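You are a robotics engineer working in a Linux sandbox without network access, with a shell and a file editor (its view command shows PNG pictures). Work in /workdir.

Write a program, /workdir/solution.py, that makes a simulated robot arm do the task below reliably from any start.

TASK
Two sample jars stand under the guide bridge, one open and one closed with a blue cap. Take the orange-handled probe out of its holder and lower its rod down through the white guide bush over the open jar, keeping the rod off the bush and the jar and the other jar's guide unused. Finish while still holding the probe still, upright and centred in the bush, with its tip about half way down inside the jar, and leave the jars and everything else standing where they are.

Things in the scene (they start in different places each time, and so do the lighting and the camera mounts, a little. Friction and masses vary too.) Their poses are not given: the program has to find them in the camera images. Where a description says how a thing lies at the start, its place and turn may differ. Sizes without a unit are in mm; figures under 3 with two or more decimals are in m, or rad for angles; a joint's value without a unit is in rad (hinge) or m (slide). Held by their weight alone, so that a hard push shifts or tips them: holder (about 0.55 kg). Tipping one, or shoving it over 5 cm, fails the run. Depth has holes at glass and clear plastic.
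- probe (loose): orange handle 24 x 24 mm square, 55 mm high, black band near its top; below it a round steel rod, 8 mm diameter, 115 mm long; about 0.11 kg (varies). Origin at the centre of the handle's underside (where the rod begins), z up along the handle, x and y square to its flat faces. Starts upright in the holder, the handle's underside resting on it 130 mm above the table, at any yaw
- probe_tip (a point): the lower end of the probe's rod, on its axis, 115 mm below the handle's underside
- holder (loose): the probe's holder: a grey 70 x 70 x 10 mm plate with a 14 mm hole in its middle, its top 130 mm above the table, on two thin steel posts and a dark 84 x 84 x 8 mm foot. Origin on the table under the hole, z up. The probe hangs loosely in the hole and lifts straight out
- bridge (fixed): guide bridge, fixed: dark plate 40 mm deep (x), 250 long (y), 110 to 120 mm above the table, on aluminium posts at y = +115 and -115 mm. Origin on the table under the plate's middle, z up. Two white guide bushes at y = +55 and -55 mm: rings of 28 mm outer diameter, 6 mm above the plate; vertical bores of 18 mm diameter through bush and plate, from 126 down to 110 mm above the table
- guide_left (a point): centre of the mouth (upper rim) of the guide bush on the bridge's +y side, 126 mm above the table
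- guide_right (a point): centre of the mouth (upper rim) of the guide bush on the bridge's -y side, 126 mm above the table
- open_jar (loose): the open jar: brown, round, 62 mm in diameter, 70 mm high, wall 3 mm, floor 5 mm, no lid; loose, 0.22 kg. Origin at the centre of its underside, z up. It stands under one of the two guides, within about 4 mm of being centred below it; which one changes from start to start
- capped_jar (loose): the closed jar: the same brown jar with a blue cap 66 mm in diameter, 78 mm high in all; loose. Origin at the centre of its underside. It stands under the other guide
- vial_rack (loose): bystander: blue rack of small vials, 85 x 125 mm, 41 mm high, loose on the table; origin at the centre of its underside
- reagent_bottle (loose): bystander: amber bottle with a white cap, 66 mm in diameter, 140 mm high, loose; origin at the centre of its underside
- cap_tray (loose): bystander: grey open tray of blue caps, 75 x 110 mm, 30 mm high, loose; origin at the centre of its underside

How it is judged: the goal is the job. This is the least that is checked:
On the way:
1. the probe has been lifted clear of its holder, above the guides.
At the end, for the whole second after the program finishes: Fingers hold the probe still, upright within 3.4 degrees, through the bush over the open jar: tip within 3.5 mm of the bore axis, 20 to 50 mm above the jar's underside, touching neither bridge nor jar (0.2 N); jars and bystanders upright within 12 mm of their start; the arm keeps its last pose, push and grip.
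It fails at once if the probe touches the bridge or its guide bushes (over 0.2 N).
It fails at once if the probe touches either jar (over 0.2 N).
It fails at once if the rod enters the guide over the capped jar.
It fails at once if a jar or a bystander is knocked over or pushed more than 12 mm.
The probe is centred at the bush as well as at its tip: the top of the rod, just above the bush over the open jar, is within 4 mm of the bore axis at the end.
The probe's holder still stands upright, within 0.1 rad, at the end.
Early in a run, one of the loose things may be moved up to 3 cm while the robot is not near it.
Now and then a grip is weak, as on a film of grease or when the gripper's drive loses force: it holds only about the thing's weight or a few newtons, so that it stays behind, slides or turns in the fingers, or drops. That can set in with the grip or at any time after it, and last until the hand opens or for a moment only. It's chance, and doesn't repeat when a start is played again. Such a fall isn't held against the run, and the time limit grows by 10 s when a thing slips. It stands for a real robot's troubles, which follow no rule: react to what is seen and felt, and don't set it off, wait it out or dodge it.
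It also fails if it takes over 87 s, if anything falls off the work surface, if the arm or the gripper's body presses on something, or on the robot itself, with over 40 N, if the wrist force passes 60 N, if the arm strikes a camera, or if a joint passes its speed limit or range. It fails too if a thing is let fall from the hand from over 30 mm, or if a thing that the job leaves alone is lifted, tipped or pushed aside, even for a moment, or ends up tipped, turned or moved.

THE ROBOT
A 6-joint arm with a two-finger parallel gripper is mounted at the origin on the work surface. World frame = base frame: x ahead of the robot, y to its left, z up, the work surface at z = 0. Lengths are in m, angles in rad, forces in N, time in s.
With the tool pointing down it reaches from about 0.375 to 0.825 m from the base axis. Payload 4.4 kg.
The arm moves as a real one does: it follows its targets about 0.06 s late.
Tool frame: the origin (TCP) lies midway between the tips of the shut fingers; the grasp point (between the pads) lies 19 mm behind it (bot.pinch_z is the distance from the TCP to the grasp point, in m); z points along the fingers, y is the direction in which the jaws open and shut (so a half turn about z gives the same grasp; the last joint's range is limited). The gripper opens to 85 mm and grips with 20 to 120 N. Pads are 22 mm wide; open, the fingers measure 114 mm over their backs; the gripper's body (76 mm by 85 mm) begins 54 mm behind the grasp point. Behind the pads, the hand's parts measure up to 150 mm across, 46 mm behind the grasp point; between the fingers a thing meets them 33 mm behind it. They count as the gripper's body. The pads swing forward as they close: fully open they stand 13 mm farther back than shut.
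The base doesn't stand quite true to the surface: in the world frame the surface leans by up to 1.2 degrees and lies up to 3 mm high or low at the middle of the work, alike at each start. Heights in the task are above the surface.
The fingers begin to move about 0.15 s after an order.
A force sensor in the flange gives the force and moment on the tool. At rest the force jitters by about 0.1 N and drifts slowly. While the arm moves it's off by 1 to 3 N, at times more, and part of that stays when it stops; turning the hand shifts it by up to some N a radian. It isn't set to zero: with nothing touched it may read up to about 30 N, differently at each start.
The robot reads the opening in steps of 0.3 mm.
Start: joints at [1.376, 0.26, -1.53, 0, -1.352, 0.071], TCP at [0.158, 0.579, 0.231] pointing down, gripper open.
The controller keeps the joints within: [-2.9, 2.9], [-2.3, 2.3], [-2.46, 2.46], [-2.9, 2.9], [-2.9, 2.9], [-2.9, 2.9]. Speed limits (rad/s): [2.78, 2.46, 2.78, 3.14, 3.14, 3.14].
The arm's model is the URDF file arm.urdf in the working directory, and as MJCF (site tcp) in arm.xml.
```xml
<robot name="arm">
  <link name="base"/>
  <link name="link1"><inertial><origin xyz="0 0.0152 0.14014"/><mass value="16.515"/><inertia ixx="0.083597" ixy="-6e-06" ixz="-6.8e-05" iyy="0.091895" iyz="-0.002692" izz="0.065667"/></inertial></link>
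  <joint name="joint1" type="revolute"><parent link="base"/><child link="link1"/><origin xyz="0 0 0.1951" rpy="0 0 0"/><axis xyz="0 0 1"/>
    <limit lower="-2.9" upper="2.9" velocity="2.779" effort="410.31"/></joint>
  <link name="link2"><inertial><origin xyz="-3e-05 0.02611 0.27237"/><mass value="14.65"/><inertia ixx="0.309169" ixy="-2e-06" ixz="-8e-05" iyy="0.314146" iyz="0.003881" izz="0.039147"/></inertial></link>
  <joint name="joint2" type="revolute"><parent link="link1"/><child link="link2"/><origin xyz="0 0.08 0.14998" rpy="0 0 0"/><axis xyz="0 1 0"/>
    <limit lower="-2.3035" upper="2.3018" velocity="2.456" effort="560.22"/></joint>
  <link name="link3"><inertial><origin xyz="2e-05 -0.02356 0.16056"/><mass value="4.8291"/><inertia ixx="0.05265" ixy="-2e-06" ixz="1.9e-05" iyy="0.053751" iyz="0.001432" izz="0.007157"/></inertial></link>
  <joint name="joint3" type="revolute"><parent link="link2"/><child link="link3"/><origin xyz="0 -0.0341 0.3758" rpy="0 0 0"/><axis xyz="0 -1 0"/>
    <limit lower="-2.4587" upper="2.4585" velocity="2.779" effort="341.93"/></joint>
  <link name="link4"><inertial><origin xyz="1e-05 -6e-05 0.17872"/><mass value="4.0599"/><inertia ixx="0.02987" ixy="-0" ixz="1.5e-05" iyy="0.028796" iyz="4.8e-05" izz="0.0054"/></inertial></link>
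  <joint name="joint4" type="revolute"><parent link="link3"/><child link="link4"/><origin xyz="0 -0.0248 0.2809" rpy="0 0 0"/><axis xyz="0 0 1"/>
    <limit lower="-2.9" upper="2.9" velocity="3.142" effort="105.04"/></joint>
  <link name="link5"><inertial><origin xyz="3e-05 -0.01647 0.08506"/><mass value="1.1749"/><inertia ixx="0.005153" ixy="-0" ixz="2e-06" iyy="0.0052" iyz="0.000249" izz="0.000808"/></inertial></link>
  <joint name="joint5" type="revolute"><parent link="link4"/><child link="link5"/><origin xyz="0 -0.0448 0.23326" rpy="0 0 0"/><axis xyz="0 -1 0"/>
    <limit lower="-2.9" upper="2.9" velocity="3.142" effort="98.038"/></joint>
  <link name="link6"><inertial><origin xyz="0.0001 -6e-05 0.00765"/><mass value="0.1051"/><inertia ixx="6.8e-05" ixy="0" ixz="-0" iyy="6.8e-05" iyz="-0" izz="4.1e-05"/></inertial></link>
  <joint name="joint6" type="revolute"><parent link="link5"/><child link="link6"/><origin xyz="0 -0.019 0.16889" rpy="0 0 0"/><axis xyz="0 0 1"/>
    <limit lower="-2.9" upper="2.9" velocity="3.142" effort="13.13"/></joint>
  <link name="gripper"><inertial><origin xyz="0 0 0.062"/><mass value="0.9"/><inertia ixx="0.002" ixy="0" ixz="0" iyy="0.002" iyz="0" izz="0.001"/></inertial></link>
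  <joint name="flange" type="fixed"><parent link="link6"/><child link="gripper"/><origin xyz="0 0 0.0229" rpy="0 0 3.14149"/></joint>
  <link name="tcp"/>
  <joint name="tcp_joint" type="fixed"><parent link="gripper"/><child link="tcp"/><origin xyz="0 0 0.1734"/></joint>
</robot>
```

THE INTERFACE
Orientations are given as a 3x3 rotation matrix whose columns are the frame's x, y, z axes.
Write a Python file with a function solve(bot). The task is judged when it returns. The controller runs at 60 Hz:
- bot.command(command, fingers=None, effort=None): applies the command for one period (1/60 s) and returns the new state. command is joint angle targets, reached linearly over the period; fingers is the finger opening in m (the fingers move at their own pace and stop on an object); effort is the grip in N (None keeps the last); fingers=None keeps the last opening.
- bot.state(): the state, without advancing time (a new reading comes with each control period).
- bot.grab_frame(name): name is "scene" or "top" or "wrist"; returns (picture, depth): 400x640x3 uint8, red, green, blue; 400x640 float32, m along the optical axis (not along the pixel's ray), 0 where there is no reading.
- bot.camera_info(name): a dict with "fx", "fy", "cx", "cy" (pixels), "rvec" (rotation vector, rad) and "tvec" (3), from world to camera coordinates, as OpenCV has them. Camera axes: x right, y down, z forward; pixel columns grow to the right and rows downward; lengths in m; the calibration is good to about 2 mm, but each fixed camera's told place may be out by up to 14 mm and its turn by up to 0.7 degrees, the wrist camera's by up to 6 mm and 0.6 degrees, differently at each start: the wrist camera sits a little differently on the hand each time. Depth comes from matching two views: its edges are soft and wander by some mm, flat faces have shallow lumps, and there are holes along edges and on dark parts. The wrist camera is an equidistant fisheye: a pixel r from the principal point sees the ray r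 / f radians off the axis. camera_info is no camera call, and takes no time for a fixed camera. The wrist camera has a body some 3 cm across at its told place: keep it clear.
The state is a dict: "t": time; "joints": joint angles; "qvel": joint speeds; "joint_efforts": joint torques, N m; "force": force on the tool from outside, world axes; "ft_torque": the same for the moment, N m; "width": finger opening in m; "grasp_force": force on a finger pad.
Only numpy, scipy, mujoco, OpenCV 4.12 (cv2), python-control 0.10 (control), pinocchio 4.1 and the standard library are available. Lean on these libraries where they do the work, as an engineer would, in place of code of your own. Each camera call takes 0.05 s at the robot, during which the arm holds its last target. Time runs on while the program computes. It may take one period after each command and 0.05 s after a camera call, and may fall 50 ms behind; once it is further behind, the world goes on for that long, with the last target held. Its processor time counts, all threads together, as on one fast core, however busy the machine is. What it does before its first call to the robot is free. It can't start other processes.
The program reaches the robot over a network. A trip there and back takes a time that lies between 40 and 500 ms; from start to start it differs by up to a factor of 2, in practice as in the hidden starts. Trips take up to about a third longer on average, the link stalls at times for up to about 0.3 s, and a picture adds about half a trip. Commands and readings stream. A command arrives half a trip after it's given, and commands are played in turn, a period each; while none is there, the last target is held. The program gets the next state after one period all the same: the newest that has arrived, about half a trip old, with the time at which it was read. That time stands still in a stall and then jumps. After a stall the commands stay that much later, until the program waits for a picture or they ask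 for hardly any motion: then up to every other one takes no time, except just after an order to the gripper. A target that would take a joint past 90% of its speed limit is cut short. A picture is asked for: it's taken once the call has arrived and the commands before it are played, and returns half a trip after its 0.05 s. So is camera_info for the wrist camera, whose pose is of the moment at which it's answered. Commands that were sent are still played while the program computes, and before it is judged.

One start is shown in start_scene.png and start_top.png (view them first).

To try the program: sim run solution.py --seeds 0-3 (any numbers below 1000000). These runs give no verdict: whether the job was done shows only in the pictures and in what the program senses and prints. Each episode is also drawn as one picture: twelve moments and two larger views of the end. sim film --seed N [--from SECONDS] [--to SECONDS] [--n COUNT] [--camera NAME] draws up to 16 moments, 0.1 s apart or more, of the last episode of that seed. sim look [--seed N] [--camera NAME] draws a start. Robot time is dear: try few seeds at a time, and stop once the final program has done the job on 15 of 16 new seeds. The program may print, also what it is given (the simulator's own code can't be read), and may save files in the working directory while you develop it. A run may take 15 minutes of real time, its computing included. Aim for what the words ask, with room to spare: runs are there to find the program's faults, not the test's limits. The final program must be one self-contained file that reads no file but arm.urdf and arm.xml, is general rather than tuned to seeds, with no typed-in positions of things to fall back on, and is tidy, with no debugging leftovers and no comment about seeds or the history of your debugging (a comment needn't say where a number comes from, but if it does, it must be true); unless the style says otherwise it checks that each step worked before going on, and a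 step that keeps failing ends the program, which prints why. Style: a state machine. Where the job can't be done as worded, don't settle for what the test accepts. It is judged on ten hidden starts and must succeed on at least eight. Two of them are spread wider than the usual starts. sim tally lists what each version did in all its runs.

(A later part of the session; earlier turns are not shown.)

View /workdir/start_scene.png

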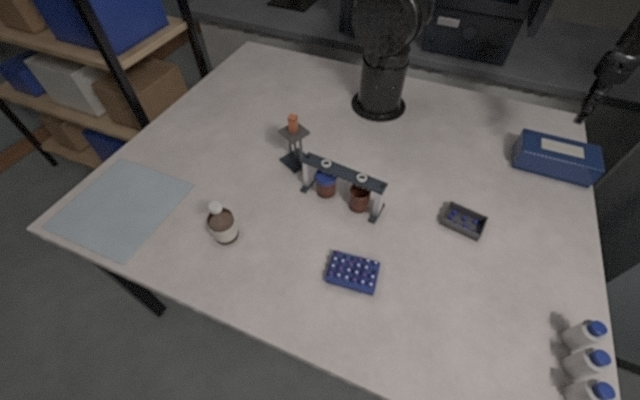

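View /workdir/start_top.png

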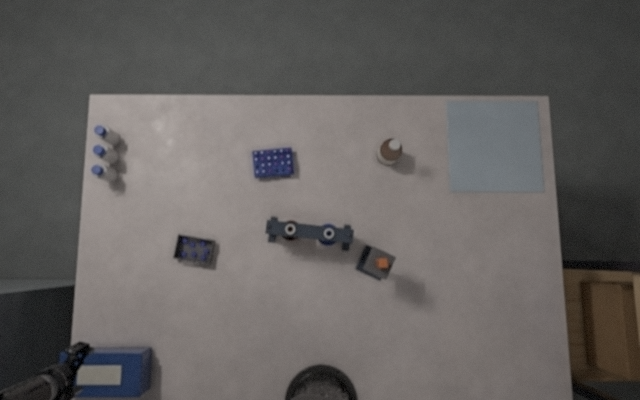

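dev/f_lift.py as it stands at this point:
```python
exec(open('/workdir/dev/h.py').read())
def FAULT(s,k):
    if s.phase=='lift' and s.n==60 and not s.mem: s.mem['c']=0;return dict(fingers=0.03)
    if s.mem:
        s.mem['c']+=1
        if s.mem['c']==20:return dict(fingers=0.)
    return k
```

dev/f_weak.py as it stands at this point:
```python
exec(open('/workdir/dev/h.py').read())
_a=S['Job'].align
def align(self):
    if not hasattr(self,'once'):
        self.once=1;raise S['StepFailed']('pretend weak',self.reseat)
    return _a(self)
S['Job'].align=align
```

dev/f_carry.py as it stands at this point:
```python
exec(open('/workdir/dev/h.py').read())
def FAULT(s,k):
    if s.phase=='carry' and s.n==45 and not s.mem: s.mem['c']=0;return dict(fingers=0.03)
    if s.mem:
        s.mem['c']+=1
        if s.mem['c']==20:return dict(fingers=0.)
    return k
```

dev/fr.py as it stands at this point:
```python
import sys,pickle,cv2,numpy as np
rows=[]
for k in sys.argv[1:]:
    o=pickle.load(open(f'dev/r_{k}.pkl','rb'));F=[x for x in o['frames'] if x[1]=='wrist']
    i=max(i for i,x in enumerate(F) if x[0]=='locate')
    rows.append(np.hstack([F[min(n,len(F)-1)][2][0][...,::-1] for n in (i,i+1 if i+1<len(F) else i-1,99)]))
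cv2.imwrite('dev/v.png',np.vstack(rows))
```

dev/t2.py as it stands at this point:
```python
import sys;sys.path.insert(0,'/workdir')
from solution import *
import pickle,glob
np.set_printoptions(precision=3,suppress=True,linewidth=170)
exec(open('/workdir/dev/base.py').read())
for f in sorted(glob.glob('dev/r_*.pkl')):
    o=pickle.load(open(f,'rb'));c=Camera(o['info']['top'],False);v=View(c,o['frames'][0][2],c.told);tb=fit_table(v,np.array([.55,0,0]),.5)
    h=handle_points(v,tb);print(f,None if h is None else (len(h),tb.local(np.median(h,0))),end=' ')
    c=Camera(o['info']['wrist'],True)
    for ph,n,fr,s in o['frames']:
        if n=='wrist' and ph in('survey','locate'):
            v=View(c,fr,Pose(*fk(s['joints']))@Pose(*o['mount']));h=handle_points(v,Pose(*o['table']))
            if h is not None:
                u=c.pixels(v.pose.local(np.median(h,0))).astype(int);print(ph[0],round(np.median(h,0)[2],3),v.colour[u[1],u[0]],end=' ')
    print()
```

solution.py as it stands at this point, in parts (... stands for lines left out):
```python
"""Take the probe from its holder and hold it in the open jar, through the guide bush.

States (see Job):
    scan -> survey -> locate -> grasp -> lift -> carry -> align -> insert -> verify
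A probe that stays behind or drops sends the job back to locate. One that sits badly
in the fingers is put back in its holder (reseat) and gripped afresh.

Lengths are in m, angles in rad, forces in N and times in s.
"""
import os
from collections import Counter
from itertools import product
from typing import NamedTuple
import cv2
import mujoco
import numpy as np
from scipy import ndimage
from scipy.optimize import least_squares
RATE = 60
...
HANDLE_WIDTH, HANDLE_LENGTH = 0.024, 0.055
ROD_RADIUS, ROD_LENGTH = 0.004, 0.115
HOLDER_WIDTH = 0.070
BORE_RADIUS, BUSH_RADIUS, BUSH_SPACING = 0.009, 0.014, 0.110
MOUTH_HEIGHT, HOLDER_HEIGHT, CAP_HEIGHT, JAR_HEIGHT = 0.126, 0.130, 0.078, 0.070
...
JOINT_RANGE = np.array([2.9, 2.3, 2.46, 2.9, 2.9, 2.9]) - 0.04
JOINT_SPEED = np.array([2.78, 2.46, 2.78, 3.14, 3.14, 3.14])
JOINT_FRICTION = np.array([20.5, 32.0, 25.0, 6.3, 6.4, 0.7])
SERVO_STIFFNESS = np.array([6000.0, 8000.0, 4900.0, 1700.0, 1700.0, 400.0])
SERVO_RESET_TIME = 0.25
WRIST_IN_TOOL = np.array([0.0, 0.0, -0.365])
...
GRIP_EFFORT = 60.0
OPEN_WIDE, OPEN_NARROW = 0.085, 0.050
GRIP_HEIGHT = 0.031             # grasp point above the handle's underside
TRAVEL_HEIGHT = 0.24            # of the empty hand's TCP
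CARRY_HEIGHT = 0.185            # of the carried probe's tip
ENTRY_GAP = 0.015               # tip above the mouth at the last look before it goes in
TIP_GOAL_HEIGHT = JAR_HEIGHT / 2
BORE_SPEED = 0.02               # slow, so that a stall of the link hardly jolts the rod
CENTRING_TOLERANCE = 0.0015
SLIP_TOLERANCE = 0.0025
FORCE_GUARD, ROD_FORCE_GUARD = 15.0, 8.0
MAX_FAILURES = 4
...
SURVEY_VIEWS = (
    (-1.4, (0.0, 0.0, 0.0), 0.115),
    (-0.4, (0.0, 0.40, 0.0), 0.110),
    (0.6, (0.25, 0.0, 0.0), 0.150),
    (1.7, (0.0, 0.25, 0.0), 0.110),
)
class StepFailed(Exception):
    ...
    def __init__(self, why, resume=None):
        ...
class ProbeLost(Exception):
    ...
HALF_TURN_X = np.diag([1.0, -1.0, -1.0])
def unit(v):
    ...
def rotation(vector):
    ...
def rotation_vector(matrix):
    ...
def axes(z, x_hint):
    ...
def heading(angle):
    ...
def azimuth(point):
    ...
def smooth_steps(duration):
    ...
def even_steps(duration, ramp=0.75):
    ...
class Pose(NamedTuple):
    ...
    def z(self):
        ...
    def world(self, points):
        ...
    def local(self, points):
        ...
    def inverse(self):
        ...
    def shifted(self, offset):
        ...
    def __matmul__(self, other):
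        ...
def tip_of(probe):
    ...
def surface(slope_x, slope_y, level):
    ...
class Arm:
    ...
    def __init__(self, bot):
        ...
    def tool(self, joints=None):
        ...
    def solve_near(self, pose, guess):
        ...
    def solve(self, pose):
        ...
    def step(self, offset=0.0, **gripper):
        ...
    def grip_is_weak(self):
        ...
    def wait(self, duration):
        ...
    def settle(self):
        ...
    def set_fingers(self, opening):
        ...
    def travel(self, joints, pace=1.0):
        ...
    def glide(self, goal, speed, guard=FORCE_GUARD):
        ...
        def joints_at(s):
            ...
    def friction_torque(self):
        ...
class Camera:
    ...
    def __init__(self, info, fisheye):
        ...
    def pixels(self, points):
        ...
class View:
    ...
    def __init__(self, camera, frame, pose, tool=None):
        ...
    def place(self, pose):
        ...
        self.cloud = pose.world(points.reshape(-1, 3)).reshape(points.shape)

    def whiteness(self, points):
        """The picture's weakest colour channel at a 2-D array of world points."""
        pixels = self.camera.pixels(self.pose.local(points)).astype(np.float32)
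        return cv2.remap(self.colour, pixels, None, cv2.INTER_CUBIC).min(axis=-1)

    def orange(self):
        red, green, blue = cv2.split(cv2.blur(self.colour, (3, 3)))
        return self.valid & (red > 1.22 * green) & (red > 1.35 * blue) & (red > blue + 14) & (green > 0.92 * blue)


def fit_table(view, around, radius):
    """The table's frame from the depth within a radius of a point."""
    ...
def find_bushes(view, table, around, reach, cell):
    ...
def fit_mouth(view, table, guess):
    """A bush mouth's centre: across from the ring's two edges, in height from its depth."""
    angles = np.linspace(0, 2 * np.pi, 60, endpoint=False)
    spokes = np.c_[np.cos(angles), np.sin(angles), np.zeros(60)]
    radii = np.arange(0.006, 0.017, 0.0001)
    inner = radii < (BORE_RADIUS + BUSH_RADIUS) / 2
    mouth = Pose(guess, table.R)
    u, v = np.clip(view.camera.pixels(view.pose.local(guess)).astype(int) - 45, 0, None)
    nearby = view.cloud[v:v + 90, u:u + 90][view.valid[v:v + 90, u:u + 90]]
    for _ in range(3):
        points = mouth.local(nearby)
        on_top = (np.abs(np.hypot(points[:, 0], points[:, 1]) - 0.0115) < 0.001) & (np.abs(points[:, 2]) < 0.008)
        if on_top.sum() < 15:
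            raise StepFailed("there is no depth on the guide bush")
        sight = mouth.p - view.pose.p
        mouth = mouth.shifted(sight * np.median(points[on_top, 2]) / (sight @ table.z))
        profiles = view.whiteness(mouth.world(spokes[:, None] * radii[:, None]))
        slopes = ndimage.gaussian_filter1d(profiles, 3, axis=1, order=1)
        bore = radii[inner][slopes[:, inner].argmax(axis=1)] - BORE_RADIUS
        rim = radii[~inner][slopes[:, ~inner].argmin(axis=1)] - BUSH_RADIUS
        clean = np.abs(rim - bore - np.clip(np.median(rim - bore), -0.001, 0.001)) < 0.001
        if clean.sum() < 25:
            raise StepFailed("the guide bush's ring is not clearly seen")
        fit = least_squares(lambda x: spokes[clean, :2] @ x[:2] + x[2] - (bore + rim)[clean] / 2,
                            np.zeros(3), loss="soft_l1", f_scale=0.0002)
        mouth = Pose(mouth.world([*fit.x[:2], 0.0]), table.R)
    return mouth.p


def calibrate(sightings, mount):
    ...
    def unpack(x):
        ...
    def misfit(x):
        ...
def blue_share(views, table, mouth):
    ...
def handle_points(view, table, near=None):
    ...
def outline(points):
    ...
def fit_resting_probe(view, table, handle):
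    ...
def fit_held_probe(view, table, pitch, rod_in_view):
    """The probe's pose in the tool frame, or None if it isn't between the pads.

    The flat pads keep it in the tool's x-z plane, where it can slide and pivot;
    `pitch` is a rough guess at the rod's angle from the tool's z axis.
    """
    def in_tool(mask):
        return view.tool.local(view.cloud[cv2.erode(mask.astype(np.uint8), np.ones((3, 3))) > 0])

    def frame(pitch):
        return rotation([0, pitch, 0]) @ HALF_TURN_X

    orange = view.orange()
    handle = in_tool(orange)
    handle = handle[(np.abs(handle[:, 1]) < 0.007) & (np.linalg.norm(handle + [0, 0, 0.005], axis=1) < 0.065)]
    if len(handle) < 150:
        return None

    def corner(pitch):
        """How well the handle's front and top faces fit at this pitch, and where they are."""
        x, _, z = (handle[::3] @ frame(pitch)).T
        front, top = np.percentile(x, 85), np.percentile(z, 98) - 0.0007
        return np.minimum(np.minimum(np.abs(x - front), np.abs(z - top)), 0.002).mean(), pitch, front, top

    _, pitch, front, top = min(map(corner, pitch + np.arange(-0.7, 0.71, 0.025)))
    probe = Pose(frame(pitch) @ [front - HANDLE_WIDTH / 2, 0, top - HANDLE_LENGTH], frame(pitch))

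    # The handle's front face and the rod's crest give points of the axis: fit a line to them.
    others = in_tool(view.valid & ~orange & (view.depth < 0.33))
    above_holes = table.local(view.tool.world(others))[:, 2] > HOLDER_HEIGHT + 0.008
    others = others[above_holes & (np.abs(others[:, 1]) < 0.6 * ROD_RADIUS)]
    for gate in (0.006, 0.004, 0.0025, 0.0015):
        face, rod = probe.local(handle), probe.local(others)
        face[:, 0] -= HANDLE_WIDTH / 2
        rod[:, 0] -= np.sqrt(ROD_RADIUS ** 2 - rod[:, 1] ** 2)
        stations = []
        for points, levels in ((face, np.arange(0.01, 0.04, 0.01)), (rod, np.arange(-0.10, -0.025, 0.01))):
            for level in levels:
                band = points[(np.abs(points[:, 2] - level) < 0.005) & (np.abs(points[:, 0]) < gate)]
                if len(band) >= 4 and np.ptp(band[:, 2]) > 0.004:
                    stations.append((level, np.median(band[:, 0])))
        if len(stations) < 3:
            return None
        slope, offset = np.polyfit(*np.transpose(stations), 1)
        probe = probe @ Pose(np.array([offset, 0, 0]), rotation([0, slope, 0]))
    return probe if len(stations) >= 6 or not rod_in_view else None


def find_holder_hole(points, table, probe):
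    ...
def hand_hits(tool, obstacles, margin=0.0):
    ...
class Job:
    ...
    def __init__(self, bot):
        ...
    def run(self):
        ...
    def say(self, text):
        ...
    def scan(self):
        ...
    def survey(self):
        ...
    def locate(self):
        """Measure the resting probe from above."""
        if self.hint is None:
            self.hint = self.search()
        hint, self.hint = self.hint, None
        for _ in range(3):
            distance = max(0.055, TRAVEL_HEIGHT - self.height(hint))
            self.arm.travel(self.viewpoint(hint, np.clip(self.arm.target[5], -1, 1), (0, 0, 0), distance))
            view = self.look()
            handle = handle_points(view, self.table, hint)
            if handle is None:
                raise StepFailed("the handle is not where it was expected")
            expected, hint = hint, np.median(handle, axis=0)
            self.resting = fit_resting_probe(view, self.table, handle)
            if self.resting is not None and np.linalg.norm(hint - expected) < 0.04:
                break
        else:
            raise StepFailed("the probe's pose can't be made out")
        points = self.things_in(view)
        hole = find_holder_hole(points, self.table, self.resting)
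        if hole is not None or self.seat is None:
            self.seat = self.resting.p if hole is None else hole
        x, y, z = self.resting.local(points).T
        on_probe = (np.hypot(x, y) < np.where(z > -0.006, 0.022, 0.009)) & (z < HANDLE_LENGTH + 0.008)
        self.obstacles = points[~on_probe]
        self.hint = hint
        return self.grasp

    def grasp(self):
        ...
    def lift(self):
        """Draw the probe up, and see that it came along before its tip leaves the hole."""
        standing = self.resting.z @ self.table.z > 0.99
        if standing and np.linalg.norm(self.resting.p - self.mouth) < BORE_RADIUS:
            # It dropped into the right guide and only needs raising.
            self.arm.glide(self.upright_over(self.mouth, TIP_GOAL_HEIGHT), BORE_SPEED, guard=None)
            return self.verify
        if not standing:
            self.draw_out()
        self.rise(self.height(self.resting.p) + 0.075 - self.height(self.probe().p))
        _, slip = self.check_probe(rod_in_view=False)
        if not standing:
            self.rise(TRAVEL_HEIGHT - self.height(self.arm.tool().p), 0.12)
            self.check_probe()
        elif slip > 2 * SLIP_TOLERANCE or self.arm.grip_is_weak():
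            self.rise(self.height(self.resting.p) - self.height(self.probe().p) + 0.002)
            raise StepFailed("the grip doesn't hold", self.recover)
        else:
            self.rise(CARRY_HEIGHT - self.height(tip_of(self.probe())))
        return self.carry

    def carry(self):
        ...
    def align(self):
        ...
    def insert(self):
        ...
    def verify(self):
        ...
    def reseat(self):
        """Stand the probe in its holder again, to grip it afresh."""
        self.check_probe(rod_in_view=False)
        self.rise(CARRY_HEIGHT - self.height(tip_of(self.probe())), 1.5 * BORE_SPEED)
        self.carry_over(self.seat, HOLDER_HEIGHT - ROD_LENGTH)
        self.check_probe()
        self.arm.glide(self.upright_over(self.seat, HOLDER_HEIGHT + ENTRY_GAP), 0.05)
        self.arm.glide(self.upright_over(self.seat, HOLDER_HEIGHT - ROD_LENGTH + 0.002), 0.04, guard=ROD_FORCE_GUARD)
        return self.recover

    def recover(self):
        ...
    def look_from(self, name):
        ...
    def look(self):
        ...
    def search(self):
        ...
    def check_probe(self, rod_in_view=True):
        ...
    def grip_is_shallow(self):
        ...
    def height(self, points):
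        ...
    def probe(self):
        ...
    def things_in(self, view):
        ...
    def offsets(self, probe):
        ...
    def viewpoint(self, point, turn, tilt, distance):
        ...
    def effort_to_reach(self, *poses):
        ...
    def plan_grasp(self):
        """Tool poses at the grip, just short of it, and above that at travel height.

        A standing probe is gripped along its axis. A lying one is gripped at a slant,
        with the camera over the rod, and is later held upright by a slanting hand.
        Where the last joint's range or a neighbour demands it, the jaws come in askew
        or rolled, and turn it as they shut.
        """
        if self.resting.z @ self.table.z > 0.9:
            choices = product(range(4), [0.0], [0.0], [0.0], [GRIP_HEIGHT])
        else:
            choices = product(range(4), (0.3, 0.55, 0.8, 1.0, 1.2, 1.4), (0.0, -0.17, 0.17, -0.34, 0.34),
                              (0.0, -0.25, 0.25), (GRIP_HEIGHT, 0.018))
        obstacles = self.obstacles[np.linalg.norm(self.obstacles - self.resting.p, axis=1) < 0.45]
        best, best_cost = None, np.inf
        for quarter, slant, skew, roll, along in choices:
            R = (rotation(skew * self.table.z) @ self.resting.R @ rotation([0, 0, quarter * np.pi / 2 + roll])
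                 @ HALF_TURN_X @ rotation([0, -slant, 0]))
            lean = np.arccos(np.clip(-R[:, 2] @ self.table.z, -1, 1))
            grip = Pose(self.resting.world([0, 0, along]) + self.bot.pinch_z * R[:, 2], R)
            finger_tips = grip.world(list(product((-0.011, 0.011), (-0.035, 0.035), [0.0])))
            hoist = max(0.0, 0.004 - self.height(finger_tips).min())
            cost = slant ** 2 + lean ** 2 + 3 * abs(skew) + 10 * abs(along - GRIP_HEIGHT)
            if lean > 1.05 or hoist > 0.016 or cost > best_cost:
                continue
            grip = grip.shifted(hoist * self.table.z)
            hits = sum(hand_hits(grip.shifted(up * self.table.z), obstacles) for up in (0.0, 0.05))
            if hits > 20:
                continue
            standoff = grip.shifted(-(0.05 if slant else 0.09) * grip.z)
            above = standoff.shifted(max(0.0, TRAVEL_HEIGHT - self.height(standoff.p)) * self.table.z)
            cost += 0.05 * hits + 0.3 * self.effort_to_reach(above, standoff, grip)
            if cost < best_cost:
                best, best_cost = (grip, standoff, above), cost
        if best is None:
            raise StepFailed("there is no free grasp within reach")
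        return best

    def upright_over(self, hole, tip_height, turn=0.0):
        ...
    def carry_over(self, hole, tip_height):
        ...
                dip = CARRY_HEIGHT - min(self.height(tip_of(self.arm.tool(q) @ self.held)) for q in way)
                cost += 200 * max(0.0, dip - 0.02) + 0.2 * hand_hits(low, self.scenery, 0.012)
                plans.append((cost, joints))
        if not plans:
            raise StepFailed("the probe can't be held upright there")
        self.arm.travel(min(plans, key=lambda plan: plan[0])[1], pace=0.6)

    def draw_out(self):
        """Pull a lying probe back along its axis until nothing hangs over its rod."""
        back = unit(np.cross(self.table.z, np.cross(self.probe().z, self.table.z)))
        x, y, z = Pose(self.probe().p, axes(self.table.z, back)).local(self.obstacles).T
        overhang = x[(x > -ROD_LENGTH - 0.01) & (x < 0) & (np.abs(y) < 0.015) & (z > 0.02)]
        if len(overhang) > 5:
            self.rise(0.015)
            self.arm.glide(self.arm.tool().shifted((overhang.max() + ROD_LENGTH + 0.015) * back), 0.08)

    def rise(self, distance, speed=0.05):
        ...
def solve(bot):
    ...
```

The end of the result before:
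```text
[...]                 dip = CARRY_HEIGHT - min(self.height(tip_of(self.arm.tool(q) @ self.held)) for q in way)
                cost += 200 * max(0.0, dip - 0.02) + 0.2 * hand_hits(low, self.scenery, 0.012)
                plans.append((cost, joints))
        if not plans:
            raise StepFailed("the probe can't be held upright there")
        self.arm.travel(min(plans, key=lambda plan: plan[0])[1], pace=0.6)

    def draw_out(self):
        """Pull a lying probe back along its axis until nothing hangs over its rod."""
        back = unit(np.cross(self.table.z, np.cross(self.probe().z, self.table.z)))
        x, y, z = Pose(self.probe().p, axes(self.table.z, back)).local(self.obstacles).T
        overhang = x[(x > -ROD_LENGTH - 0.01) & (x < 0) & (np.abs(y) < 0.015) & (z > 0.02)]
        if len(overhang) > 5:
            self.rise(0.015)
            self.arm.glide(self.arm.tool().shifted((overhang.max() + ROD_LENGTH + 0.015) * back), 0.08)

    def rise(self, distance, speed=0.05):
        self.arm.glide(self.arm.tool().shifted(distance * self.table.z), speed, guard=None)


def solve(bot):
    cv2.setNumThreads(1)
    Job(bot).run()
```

```bash
cd /workdir; python - <<'E'
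s=open('solution.py').read()
def R(a,b):
    global s
    assert a in s,a
    s=s.replace(a,b)
R("Where the last joint's range or a neighbour demands it, the jaws come in askew\n        or rolled, and turn it as they shut.","Where the last joint's range demands it, the jaws come in askew and turn it.")
R("product(range(4), [0.0], [0.0], [0.0], [GRIP_HEIGHT])","product(range(4), [0.0], [0.0], [GRIP_HEIGHT])")
R("(0.0, -0.25, 0.25), (GRIP_HEIGHT, 0.018))","(GRIP_HEIGHT, 0.018))")
R("skew, roll, along","skew, along");R(" + roll])","])")
R("            self.rise(self.height(self.resting.p) - self.height(self.probe().p) + 0.002)\n","            self.set_down(self.resting.p)\n")
R("        self.arm.glide(self.upright_over(self.seat, HOLDER_HEIGHT - ROD_LENGTH + 0.002), 0.04, guard=ROD_FORCE_GUARD)\n","        self.set_down(self.seat)\n")
R('''    def draw_out''','''    def set_down(self, hole):
        """Lower the handle to just above a hole's rim, allowing for a slide on the way."""
        for gap, speed in ((0.015, 0.04), (0.002, BORE_SPEED)):
            self.arm.glide(self.upright_over(hole, self.height(hole) - ROD_LENGTH + gap), speed, ROD_FORCE_GUARD)
            self.check_probe(rod_in_view=False)

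    def draw_out''')
open('solution.py','w').write(s)
E
cat > dev/t5.py <<'E'
import sys;sys.path.insert(0,'/workdir')
from solution import *
import pickle,glob,time
np.set_printoptions(precision=1,suppress=True,linewidth=170)
for f in sorted(glob.glob('dev/r_*.pkl')):
    o=pickle.load(open(f,'rb'))
    class B:
        state=lambda s:o['frames'][0][3];camera_info=lambda s,n:o['info'][n];pinch_z=.0187
    j=Job(B());j.mount=Pose(*o['mount']);j.table=Pose(*o['table']);print(f,end=' ')
    for x in o['frames']:
        if x[0]=='locate' and x[1]=='wrist':
            T=j.arm.tool(x[3]['joints']);v=View(j.cameras['wrist'],x[2],T@j.mount,T);h=handle_points(v,j.table)
            if h is None:print('-',end=' ');continue
            p=j.table.local(h);top=p[abs(p[:,2]-np.percentile(p[:,2],85))<.0025]
            if top[0,2]>.1:print(outline(top)[2]*1e3,end=' ')
        if x[0]=='verify':
            c=x[2][0];T=j.mount;u=j.cameras['wrist'].pixels(T.local([[.012,0,-.01],[0,0,-.043]])).astype(int)
            last=[(lambda m:'%d %.2f %.2f'%(m[0],m[0]/m[1],m[0]/m[2]))(c[b-3:b+3,a-3:a+3].reshape(-1,3).mean(0)) for a,b in u]
    print(last)
q0=j.arm.target.copy();j.obstacles=j.scenery=np.zeros((0,3))
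def low(a,b,pts):return min(j.arm.tool(q).world(pts)[:,2].min() for q in np.linspace(a,b,20))
F=[[0,.057,-.013],[0,-.057,-.013]]
for r in(.38,.42,.5,.7,.76,.8):
  for rh in (.38,.78):
    j.mouth=r*heading(.4)+[0,0,.126];j.arm.target=q0;L=[]
    for v in SURVEY_VIEWS:
        q=j.viewpoint(j.mouth,*v)
        L.append(np.nan if q is None else low(j.arm.target,q,F))
        if q is not None:j.arm.target=q
    h=rh*heading(-.7)+[0,0,.17];q=j.viewpoint(h,1,(0,0,0),.07);L.append(low(j.arm.target,q,F));j.arm.target=q
    j.resting=Pose(h-[0,0,.04],np.eye(3));g,_,_=j.plan_grasp();j.held=g.inverse()@j.resting;j.arm.target=j.arm.solve(g.shifted([0,0,.17]))
    j.arm.travel=lambda q,pace:L.append(low(j.arm.target,q,[tip_of(j.held)]))
    try:j.carry()
    except StepFailed as e:print(e)
    print(r,rh,np.array(L)*1e3)
E
python dev/t5.py
```

```text
dev/r_11345.pkl [23.9 23.8] ['106 1.54 1.99', '133 1.51 1.96']
dev/r_13099.pkl [22.9 22.8] ['120 1.52 1.84', '59 1.58 1.98']
dev/r_22688.pkl [23.4 23.3] [23.4 23.2] [23.2 23.2] ['119 1.36 1.63', '80 1.50 1.93']
dev/r_24210.pkl [22.9 22.8] ['145 1.53 1.80', '70 1.58 1.97']
dev/r_24393.pkl [23.4 23. ] ['107 1.51 1.88', '62 1.51 1.90']
dev/r_25646.pkl [23.4 22.5] ['129 1.46 1.87', '180 1.44 1.78']
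dev/r_2617.pkl [23.2 23.1] [23.2 22.8] [22.9 22.7] [23.  22.2] ['138 1.51 2.01', '72 1.44 1.76']
dev/r_26507.pkl [23.2 23. ] ['137 1.52 2.11', '167 1.57 2.23']
dev/r_32511.pkl [23.4 22.9] ['96 1.71 2.27', '176 1.49 1.78']
dev/r_3359.pkl [23.5 23.2] ['109 1.60 2.21', '92 1.48 1.84']
dev/r_33995.pkl [23.6 22.8] [23.3 22.4] [23.1 23. ] ['133 1.53 1.95', '126 1.49 1.80']
dev/r_36782.pkl [23.  22.4] ['135 1.38 1.51', '69 1.42 1.59']
dev/r_37577.pkl [22.9 22.5] ['135 1.38 1.51', '69 1.42 1.59']
dev/r_43576.pkl [23.1 22.5] ['133 1.43 1.67', '71 1.57 1.89']
dev/r_43774.pkl [22.9 22.7] [23.4 23.1] [23.2 22.2] [23.1 23. ] [23.2 23. ] [23.3 23.1] ['133 1.43 1.67', '71 1.57 1.89']
dev/r_4393.pkl - - - [23.1 23. ] [23.2 23. ] ['112 1.50 1.83', '87 1.58 1.99']
dev/r_45140.pkl [23.5 22.5] ['112 1.50 1.83', '87 1.58 1.99']
dev/r_45465.pkl [22.7 22.6] [22.9 22.9] [23.3 23.2] ['91 1.57 1.84', '80 1.59 1.92']
dev/r_46840.pkl [23.3 22.9] ['107 1.54 1.99', '166 1.45 1.75']
dev/r_55352.pkl [23.1 22.9] ['114 1.42 1.62', '83 1.53 1.86']
dev/r_8086.pkl [23.8 23.1] ['110 1.58 2.17', '61 1.56 2.02']
0.38 0.38 [243.7   nan 254.  235.3 235.3 185. ]
0.38 0.78 [243.7   nan 254.  235.3 235.3 185. ]
0.42 0.38 [243.7 223.7 223.7 235.3 235.3 185. ]
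0.42 0.78 [243.7 223.7 223.7 235.3 235.3 185. ]
0.5 0.38 [243.7 223.7 223.7 235.3 235.3 185. ]
0.5 0.78 [243.7 223.7 223.7 235.3 235.3 185. ]
0.7 0.38 [243.7 223.7 223.7 235.3 235.3 185. ]
0.7 0.78 [243.7 223.7 223.7 235.3 235.  185. ]
0.76 0.38 [243.7 223.7 223.7 235.3 235.3 185. ]
0.76 0.78 [243.7 223.7 223.7 235.3 235.2 185. ]
0.8 0.38 [243.7 223.7 223.7 235.3 235.3 185. ]
0.8 0.78 [243.7 223.7 223.7 235.3 235.3 185. ]
```

```bash
cd /workdir; python - <<'E'
s=open('solution.py').read()
def R(a,b):
    global s
    assert a in s,a
    s=s.replace(a,b)
R('''    def orange(self):
''','''    def orange(self, strictness=1.0):
''')
R('''        return self.valid & (red > 1.22 * green) & (red > 1.35 * blue) & (red > blue + 14) & (green > 0.92 * blue)
''','''        saturated = (red - green > 0.22 * strictness * green) & (red - blue > 0.35 * strictness * blue)
        return self.valid & saturated & (red > blue + 14) & (green > 0.92 * blue)
''')
R('''    orange = view.orange()
    handle = in_tool(orange)
''','''    handle = in_tool(view.orange(strictness=0.55))
''')
R("view.valid & ~orange & (view.depth","view.valid & (view.depth")
R('''        for _ in range(3):
            distance''','''        for turn in (np.clip(self.arm.target[5], -1, 1), -1.5, 1.5):
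            distance''')
R("self.viewpoint(hint, np.clip(self.arm.target[5], -1, 1),","self.viewpoint(hint, turn,")
R("    scan -> survey -> locate -> grasp -> lift -> carry -> align -> insert -> verify\nA probe that stays behind or drops sends the job back to locate. One that sits badly\nin the fingers","    scan -> survey -> locate -> grasp -> lift -> carry -> align -> insert <-> verify\nA probe that stays behind or drops sends the job through recover back to locate. One\nthat sits badly in the fingers")
open('solution.py','w').write(s)
E
rm dev/r_*.pkl; sim run dev/h.py --seeds 100-103 | grep -v 'printed'; sim run dev/f_lift.py --seeds 21 | grep -v 'printed';  sim run dev/f_weak.py --seeds 22 | grep -v 'printed'; sim run dev/f_carry.py --seeds 23-24 | grep -v 'printed'
```

```text
seed 100: ran (39.61 s, 0.48 s of it while the program computed)
  peaks (forces smoothed over 0.04 s; joint_speed as a share of its limit): {'wrist_N': 10.25, 'joint_speed': 0.52}
    [ 11.6 s] open guide at [0.607  0.1076 0.1281]; the views agree within 0.6 mm
    [ 38.2 s] done: tip 34.8 mm above the table and 0.2 mm off the axis
    key 5440 scan@0.1 survey@0.5 locate@11.6 grasp@13.8 lift@19.0 carry@25.0 align@27.3 insert@30.1 verify@34.7 insert@35.0 verify@37.9
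    (x-0.3 z11.7 tip-0.7 F59) (x-0.4 z11.6 tip-0.5 F59) m[ 0.  -0.4  0.1] (x-0.2 z11.7 tip-0.7 F59) m[-0.1 -0.2  0.1] (x-0.2 z11.6 tip-0.0 F59) (x0.2 z11.7 tip2.3 F59)
    blue [0.0, 0.93] normal [-0.0036 -0.0075  1.    ] lvl 0.0011 mount [ 0.0797 -0.0128 -0.1414] max off in bore 0.93
seed 101: ran (39.01 s, 0.45 s of it while the program computed)
  peaks (forces smoothed over 0.04 s; joint_speed as a share of its limit): {'wrist_N': 12.25, 'joint_speed': 0.52}
    [ 10.5 s] open guide at [0.6552 0.1247 0.1284]; the views agree within 0.4 mm
    [ 37.6 s] done: tip 34.8 mm above the table and 0.3 mm off the axis
    key 33893 scan@0.1 survey@0.5 locate@10.5 grasp@12.8 lift@18.4 carry@24.4 align@26.6 insert@29.5 verify@34.1 insert@34.4 verify@37.2
    (x-0.5 z11.6 tip-1.1 F59) (x-0.4 z11.6 tip-0.5 F59) m[ 0.1 -0.3 -0.2] (x-0.5 z11.6 tip-0.5 F59) m[ 0.1 -0.2  0.4] (x-0.6 z11.5 tip-1.0 F59) (x-0.1 z11.6 tip1.1 F59)
    blue [0.0, 0.93] normal [-0.0034 -0.0072  1.    ] lvl 0.0009 mount [ 0.0782 -0.0132 -0.1408] max off in bore 0.89
seed 102: ran (42.32 s, 0.35 s of it while the program computed)
  peaks (forces smoothed over 0.04 s; joint_speed as a share of its limit): {'wrist_N': 18.04, 'joint_speed': 0.52}
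    [ 11.5 s] open guide at [0.4334 0.1962 0.128 ]; the views agree within 0.6 mm
    [ 40.8 s] done: tip 35.1 mm above the table and 0.4 mm off the axis
    key 33166 scan@0.1 survey@0.6 locate@11.5 grasp@14.0 lift@19.2 carry@25.7 align@28.1 insert@32.2 verify@36.9 insert@37.2 verify@40.1
    (x-0.6 z13.5 tip-1.1 F64) (x-0.5 z13.5 tip-0.7 F64) m[ 0.2 -0.5 -0.2] (x-0.6 z13.6 tip-0.9 F64) m[-0.1 -0.2  0.1] (x-0.7 z13.5 tip-1.6 F64) (x-0.5 z13.4 tip-0.6 F64)
    blue [0.0, 0.91] normal [-0.0039 -0.0072  1.    ] lvl 0.0009 mount [ 0.074  -0.0116 -0.1477] max off in bore 0.99
seed 103: ran (39.35 s, 0.42 s of it while the program computed)
  peaks (forces smoothed over 0.04 s; joint_speed as a share of its limit): {'wrist_N': 11.53, 'joint_speed': 0.52}
    [ 10.6 s] open guide at [0.5104 0.1142 0.1278]; the views agree within 0.8 mm
    [ 37.9 s] done: tip 34.9 mm above the table and 0.4 mm off the axis
    key 47276 scan@0.1 survey@0.5 locate@10.6 grasp@13.0 lift@18.5 carry@24.6 align@27.1 insert@29.9 verify@34.5 insert@34.8 verify@37.6
    (x-0.1 z11.7 tip-0.4 F59) (x-0.1 z11.6 tip-0.2 F59) m[ 0.1 -0.3 -0.1] (x-0.1 z11.8 tip-0.7 F59) m[-0.1 -0.   0.1] (x-0.2 z11.7 tip-1.0 F59) (x-0.1 z11.7 tip-0.4 F59)
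    blue [0.87, 0.0] normal [-0.0039 -0.007   1.    ] lvl 0.0013 mount [ 0.0781 -0.0161 -0.1424] max off in bore 1.09
seed 100 drawn, picture: /workdir/pics/film_39_100.png
seed 101 drawn, picture: /workdir/pics/film_39_101.png
seed 102 drawn, picture: /workdir/pics/film_39_102.png
seed 103 drawn, picture: /workdir/pics/film_39_103.png
4 run
seed 21: ran (54.49 s, 0.37 s of it while the program computed)
  peaks (forces smoothed over 0.04 s; joint_speed as a share of its limit): {'wrist_N': 15.31, 'joint_speed': 0.52}
    [  9.8 s] open guide at [0.6593 0.1047 0.128 ]; the views agree within 0.4 mm
    [ 20.2 s] the probe's tip has moved 40.9 mm in the hand
    [ 24.1 s] lift failed: the grip doesn't hold
    [ 53.0 s] done: tip 34.9 mm above the table and 0.2 mm off the axis
    key 32780 scan@0.1 survey@0.4 locate@9.8 grasp@12.0 lift@17.3 recover@24.1 locate@27.2 grasp@28.8 lift@33.8 carry@39.8 align@41.9 insert@45.0 verify@49.6 insert@49.9 verify@52.8
    (x0.4 z53.2 tip2.3 F58) (x0.4 z53.4 tip1.5 F58) (x0.1 z53.2 tip-0.2 F58) (x-0.7 z11.8 tip-0.8 F59) (x-0.7 z11.6 tip-1.1 F59) m[ 0.3 -0.2 -0.1] (x-0.7 z11.7 tip-1.1 F59) m[0.2 0.  0.4] (x-0.8 z11.7 tip-1.7 F59) (x-0.8 z11.7 tip-1.4 F59)
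    blue [0.0, 0.88] normal [-0.0033 -0.0072  1.    ] lvl 0.0010 mount [ 0.0744 -0.0127 -0.1399] max off in bore 0.90
seed 21 drawn, picture: /workdir/pics/film_40_21.png
1 run
seed 22: ran (79.56 s, 0.4 s of it while the program computed)
  peaks (forces smoothed over 0.04 s; joint_speed as a share of its limit): {'wrist_N': 15.16, 'joint_speed': 0.52}
    [ 12.8 s] open guide at [0.455  0.143  0.1278]; the views agree within 0.6 mm
    [ 31.1 s] align failed: pretend weak
    [ 78.0 s] done: tip 34.9 mm above the table and 0.3 mm off the axis
    key 44684 scan@0.1 survey@0.6 locate@12.8 grasp@15.7 lift@21.7 carry@28.5 align@31.1 reseat@31.1 recover@45.1 locate@49.0 grasp@50.8 lift@56.2 carry@62.5 align@65.1 insert@68.8 verify@73.7 insert@74.2 verify@77.1
    (x-0.3 z12.1 tip-0.6 F59) (x-0.2 z12.2 tip-0.3 F59) (x-0.2 z12.2 tip0.1 F59) (x-0.1 z12.2 tip-0.1 F59) (x-0.2 z12.2 tip-0.1 F59) (x-0.4 z12.2 tip-0.5 F58) (x-0.4 z12.2 tip-0.2 F58) m[ 0.3 -0.2  0.1] (x-0.5 z12.2 tip-0.2 F58) m[-0.  -0.   0.1] (x-0.5 z12.3 tip-0.6 F58) (x-0.4 z12.2 tip0.0 F58)
    blue [0.0, 0.91] normal [-0.0039 -0.0071  1.    ] lvl 0.0017 mount [ 0.0786 -0.0136 -0.1424] max off in bore 1.16
seed 22 drawn, picture: /workdir/pics/film_41_22.png
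1 run
seed 23: ran (34.58 s, 0.44 s of it while the program computed)
  peaks (forces smoothed over 0.04 s; joint_speed as a share of its limit): {'wrist_N': 15.16, 'joint_speed': 0.52}
    [ 10.2 s] open guide at [0.6462 0.1645 0.1291]; the views agree within 0.4 mm
    [ 25.1 s] carry failed: the fingers closed on nothing
    [ 29.1 s] grasp failed: there is no free grasp within reach
    [ 30.6 s] grasp failed: there is no free grasp within reach
    [ 32.0 s] grasp failed: there is no free grasp within reach
    [ 33.1 s] grasp failed: there is no free grasp within reach
    [ 33.1 s] giving up: grasp failed 4 times
    key 11429 scan@0.1 survey@0.4 locate@10.2 grasp@12.7 lift@17.7 carry@23.6 recover@25.1 locate@27.0 grasp@29.1 recover@29.1 locate@29.3 grasp@30.6 recover@30.6 locate@30.8 grasp@32.0 recover@32.0 locate@32.2 grasp@33.1
    (x-1.1 z12.2 tip-1.0 F59)
    blue [0.0, 0.95] normal [-0.0034 -0.0074  1.    ] lvl 0.0015 mount [ 0.0766 -0.0137 -0.1379] max off in bore 0.00
seed 24: ran (70.48 s, 0.41 s of it while the program computed)
  peaks (forces smoothed over 0.04 s; joint_speed as a share of its limit): {'wrist_N': 26.2, 'joint_speed': 0.52}
    [ 12.1 s] open guide at [0.4543 0.1215 0.1275]; the views agree within 0.5 mm
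    [ 27.7 s] carry failed: the fingers closed on nothing
    [ 42.5 s] the probe's tip has moved 7.0 mm in the hand
    [ 45.5 s] lift failed: the probe can't be made out between the fingers
    [ 53.4 s] lift failed: the probe can't be made out between the fingers
    [ 61.4 s] lift failed: the probe can't be made out between the fingers
    [ 69.0 s] lift failed: the probe can't be made out between the fingers
    [ 69.0 s] giving up: lift failed 4 times
    key 45582 scan@0.1 survey@0.6 locate@12.1 grasp@14.6 lift@19.9 carry@26.2 recover@27.7 locate@29.6 grasp@31.7 lift@39.4 lift@45.5 lift@53.4 lift@61.4
    (x-0.3 z12.5 tip-0.3 F59) (x22.9 z-1.2 tip136.2 F54) none none none (x22.8 z-1.4 tip136.3 F54) none none none (x22.5 z-1.4 tip135.9 F54) none none none (x22.7 z-1.1 tip136.0 F54) none none none
    blue [0.88, 0.0] normal [-0.0042 -0.0069  1.    ] lvl 0.0015 mount [ 0.0719 -0.0093 -0.1427] max off in bore 0.00
seed 23 drawn, picture: /workdir/pics/film_43_23.png
seed 24 drawn, picture: /workdir/pics/film_43_24.png
2 run
```

```bash
cd /workdir; python dev/fr.py 11429 45582; cat > dev/t6.py <<'E'
import sys;sys.path.insert(0,'/workdir')
from solution import *
import pickle,matplotlib.pyplot as plt
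o=pickle.load(open('dev/r_45582.pkl','rb'))
class B:
    state=lambda s:o['frames'][0][3];camera_info=lambda s,n:o['info'][n];pinch_z=.0187
j=Job(B());j.mount=Pose(*o['mount']);x=o['frames'][-1]
v=View(j.cameras['wrist'],x[2],j.mount);P=v.cloud[v.valid];P=P[(abs(P[:,1])<.03)&(abs(P[:,2])<.06)]
f,a=plt.subplots(3,1,figsize=(14,12));a[0].plot(P[:,0],P[:,1],'.',ms=1);a[1].plot(P[:,0],P[:,2],'.',ms=1);a[0].grid()
L=[l[2] for l in o['log'] if 30<l[2]['t']<55];a[2].plot([s['t'] for s in L],[np.r_[s['force'],s['width']*1e3] for s in L]);a[2].grid();plt.savefig('dev/p.png')
E
python dev/t6.py
```

View /workdir/dev/v.png

View /workdir/dev/p.png

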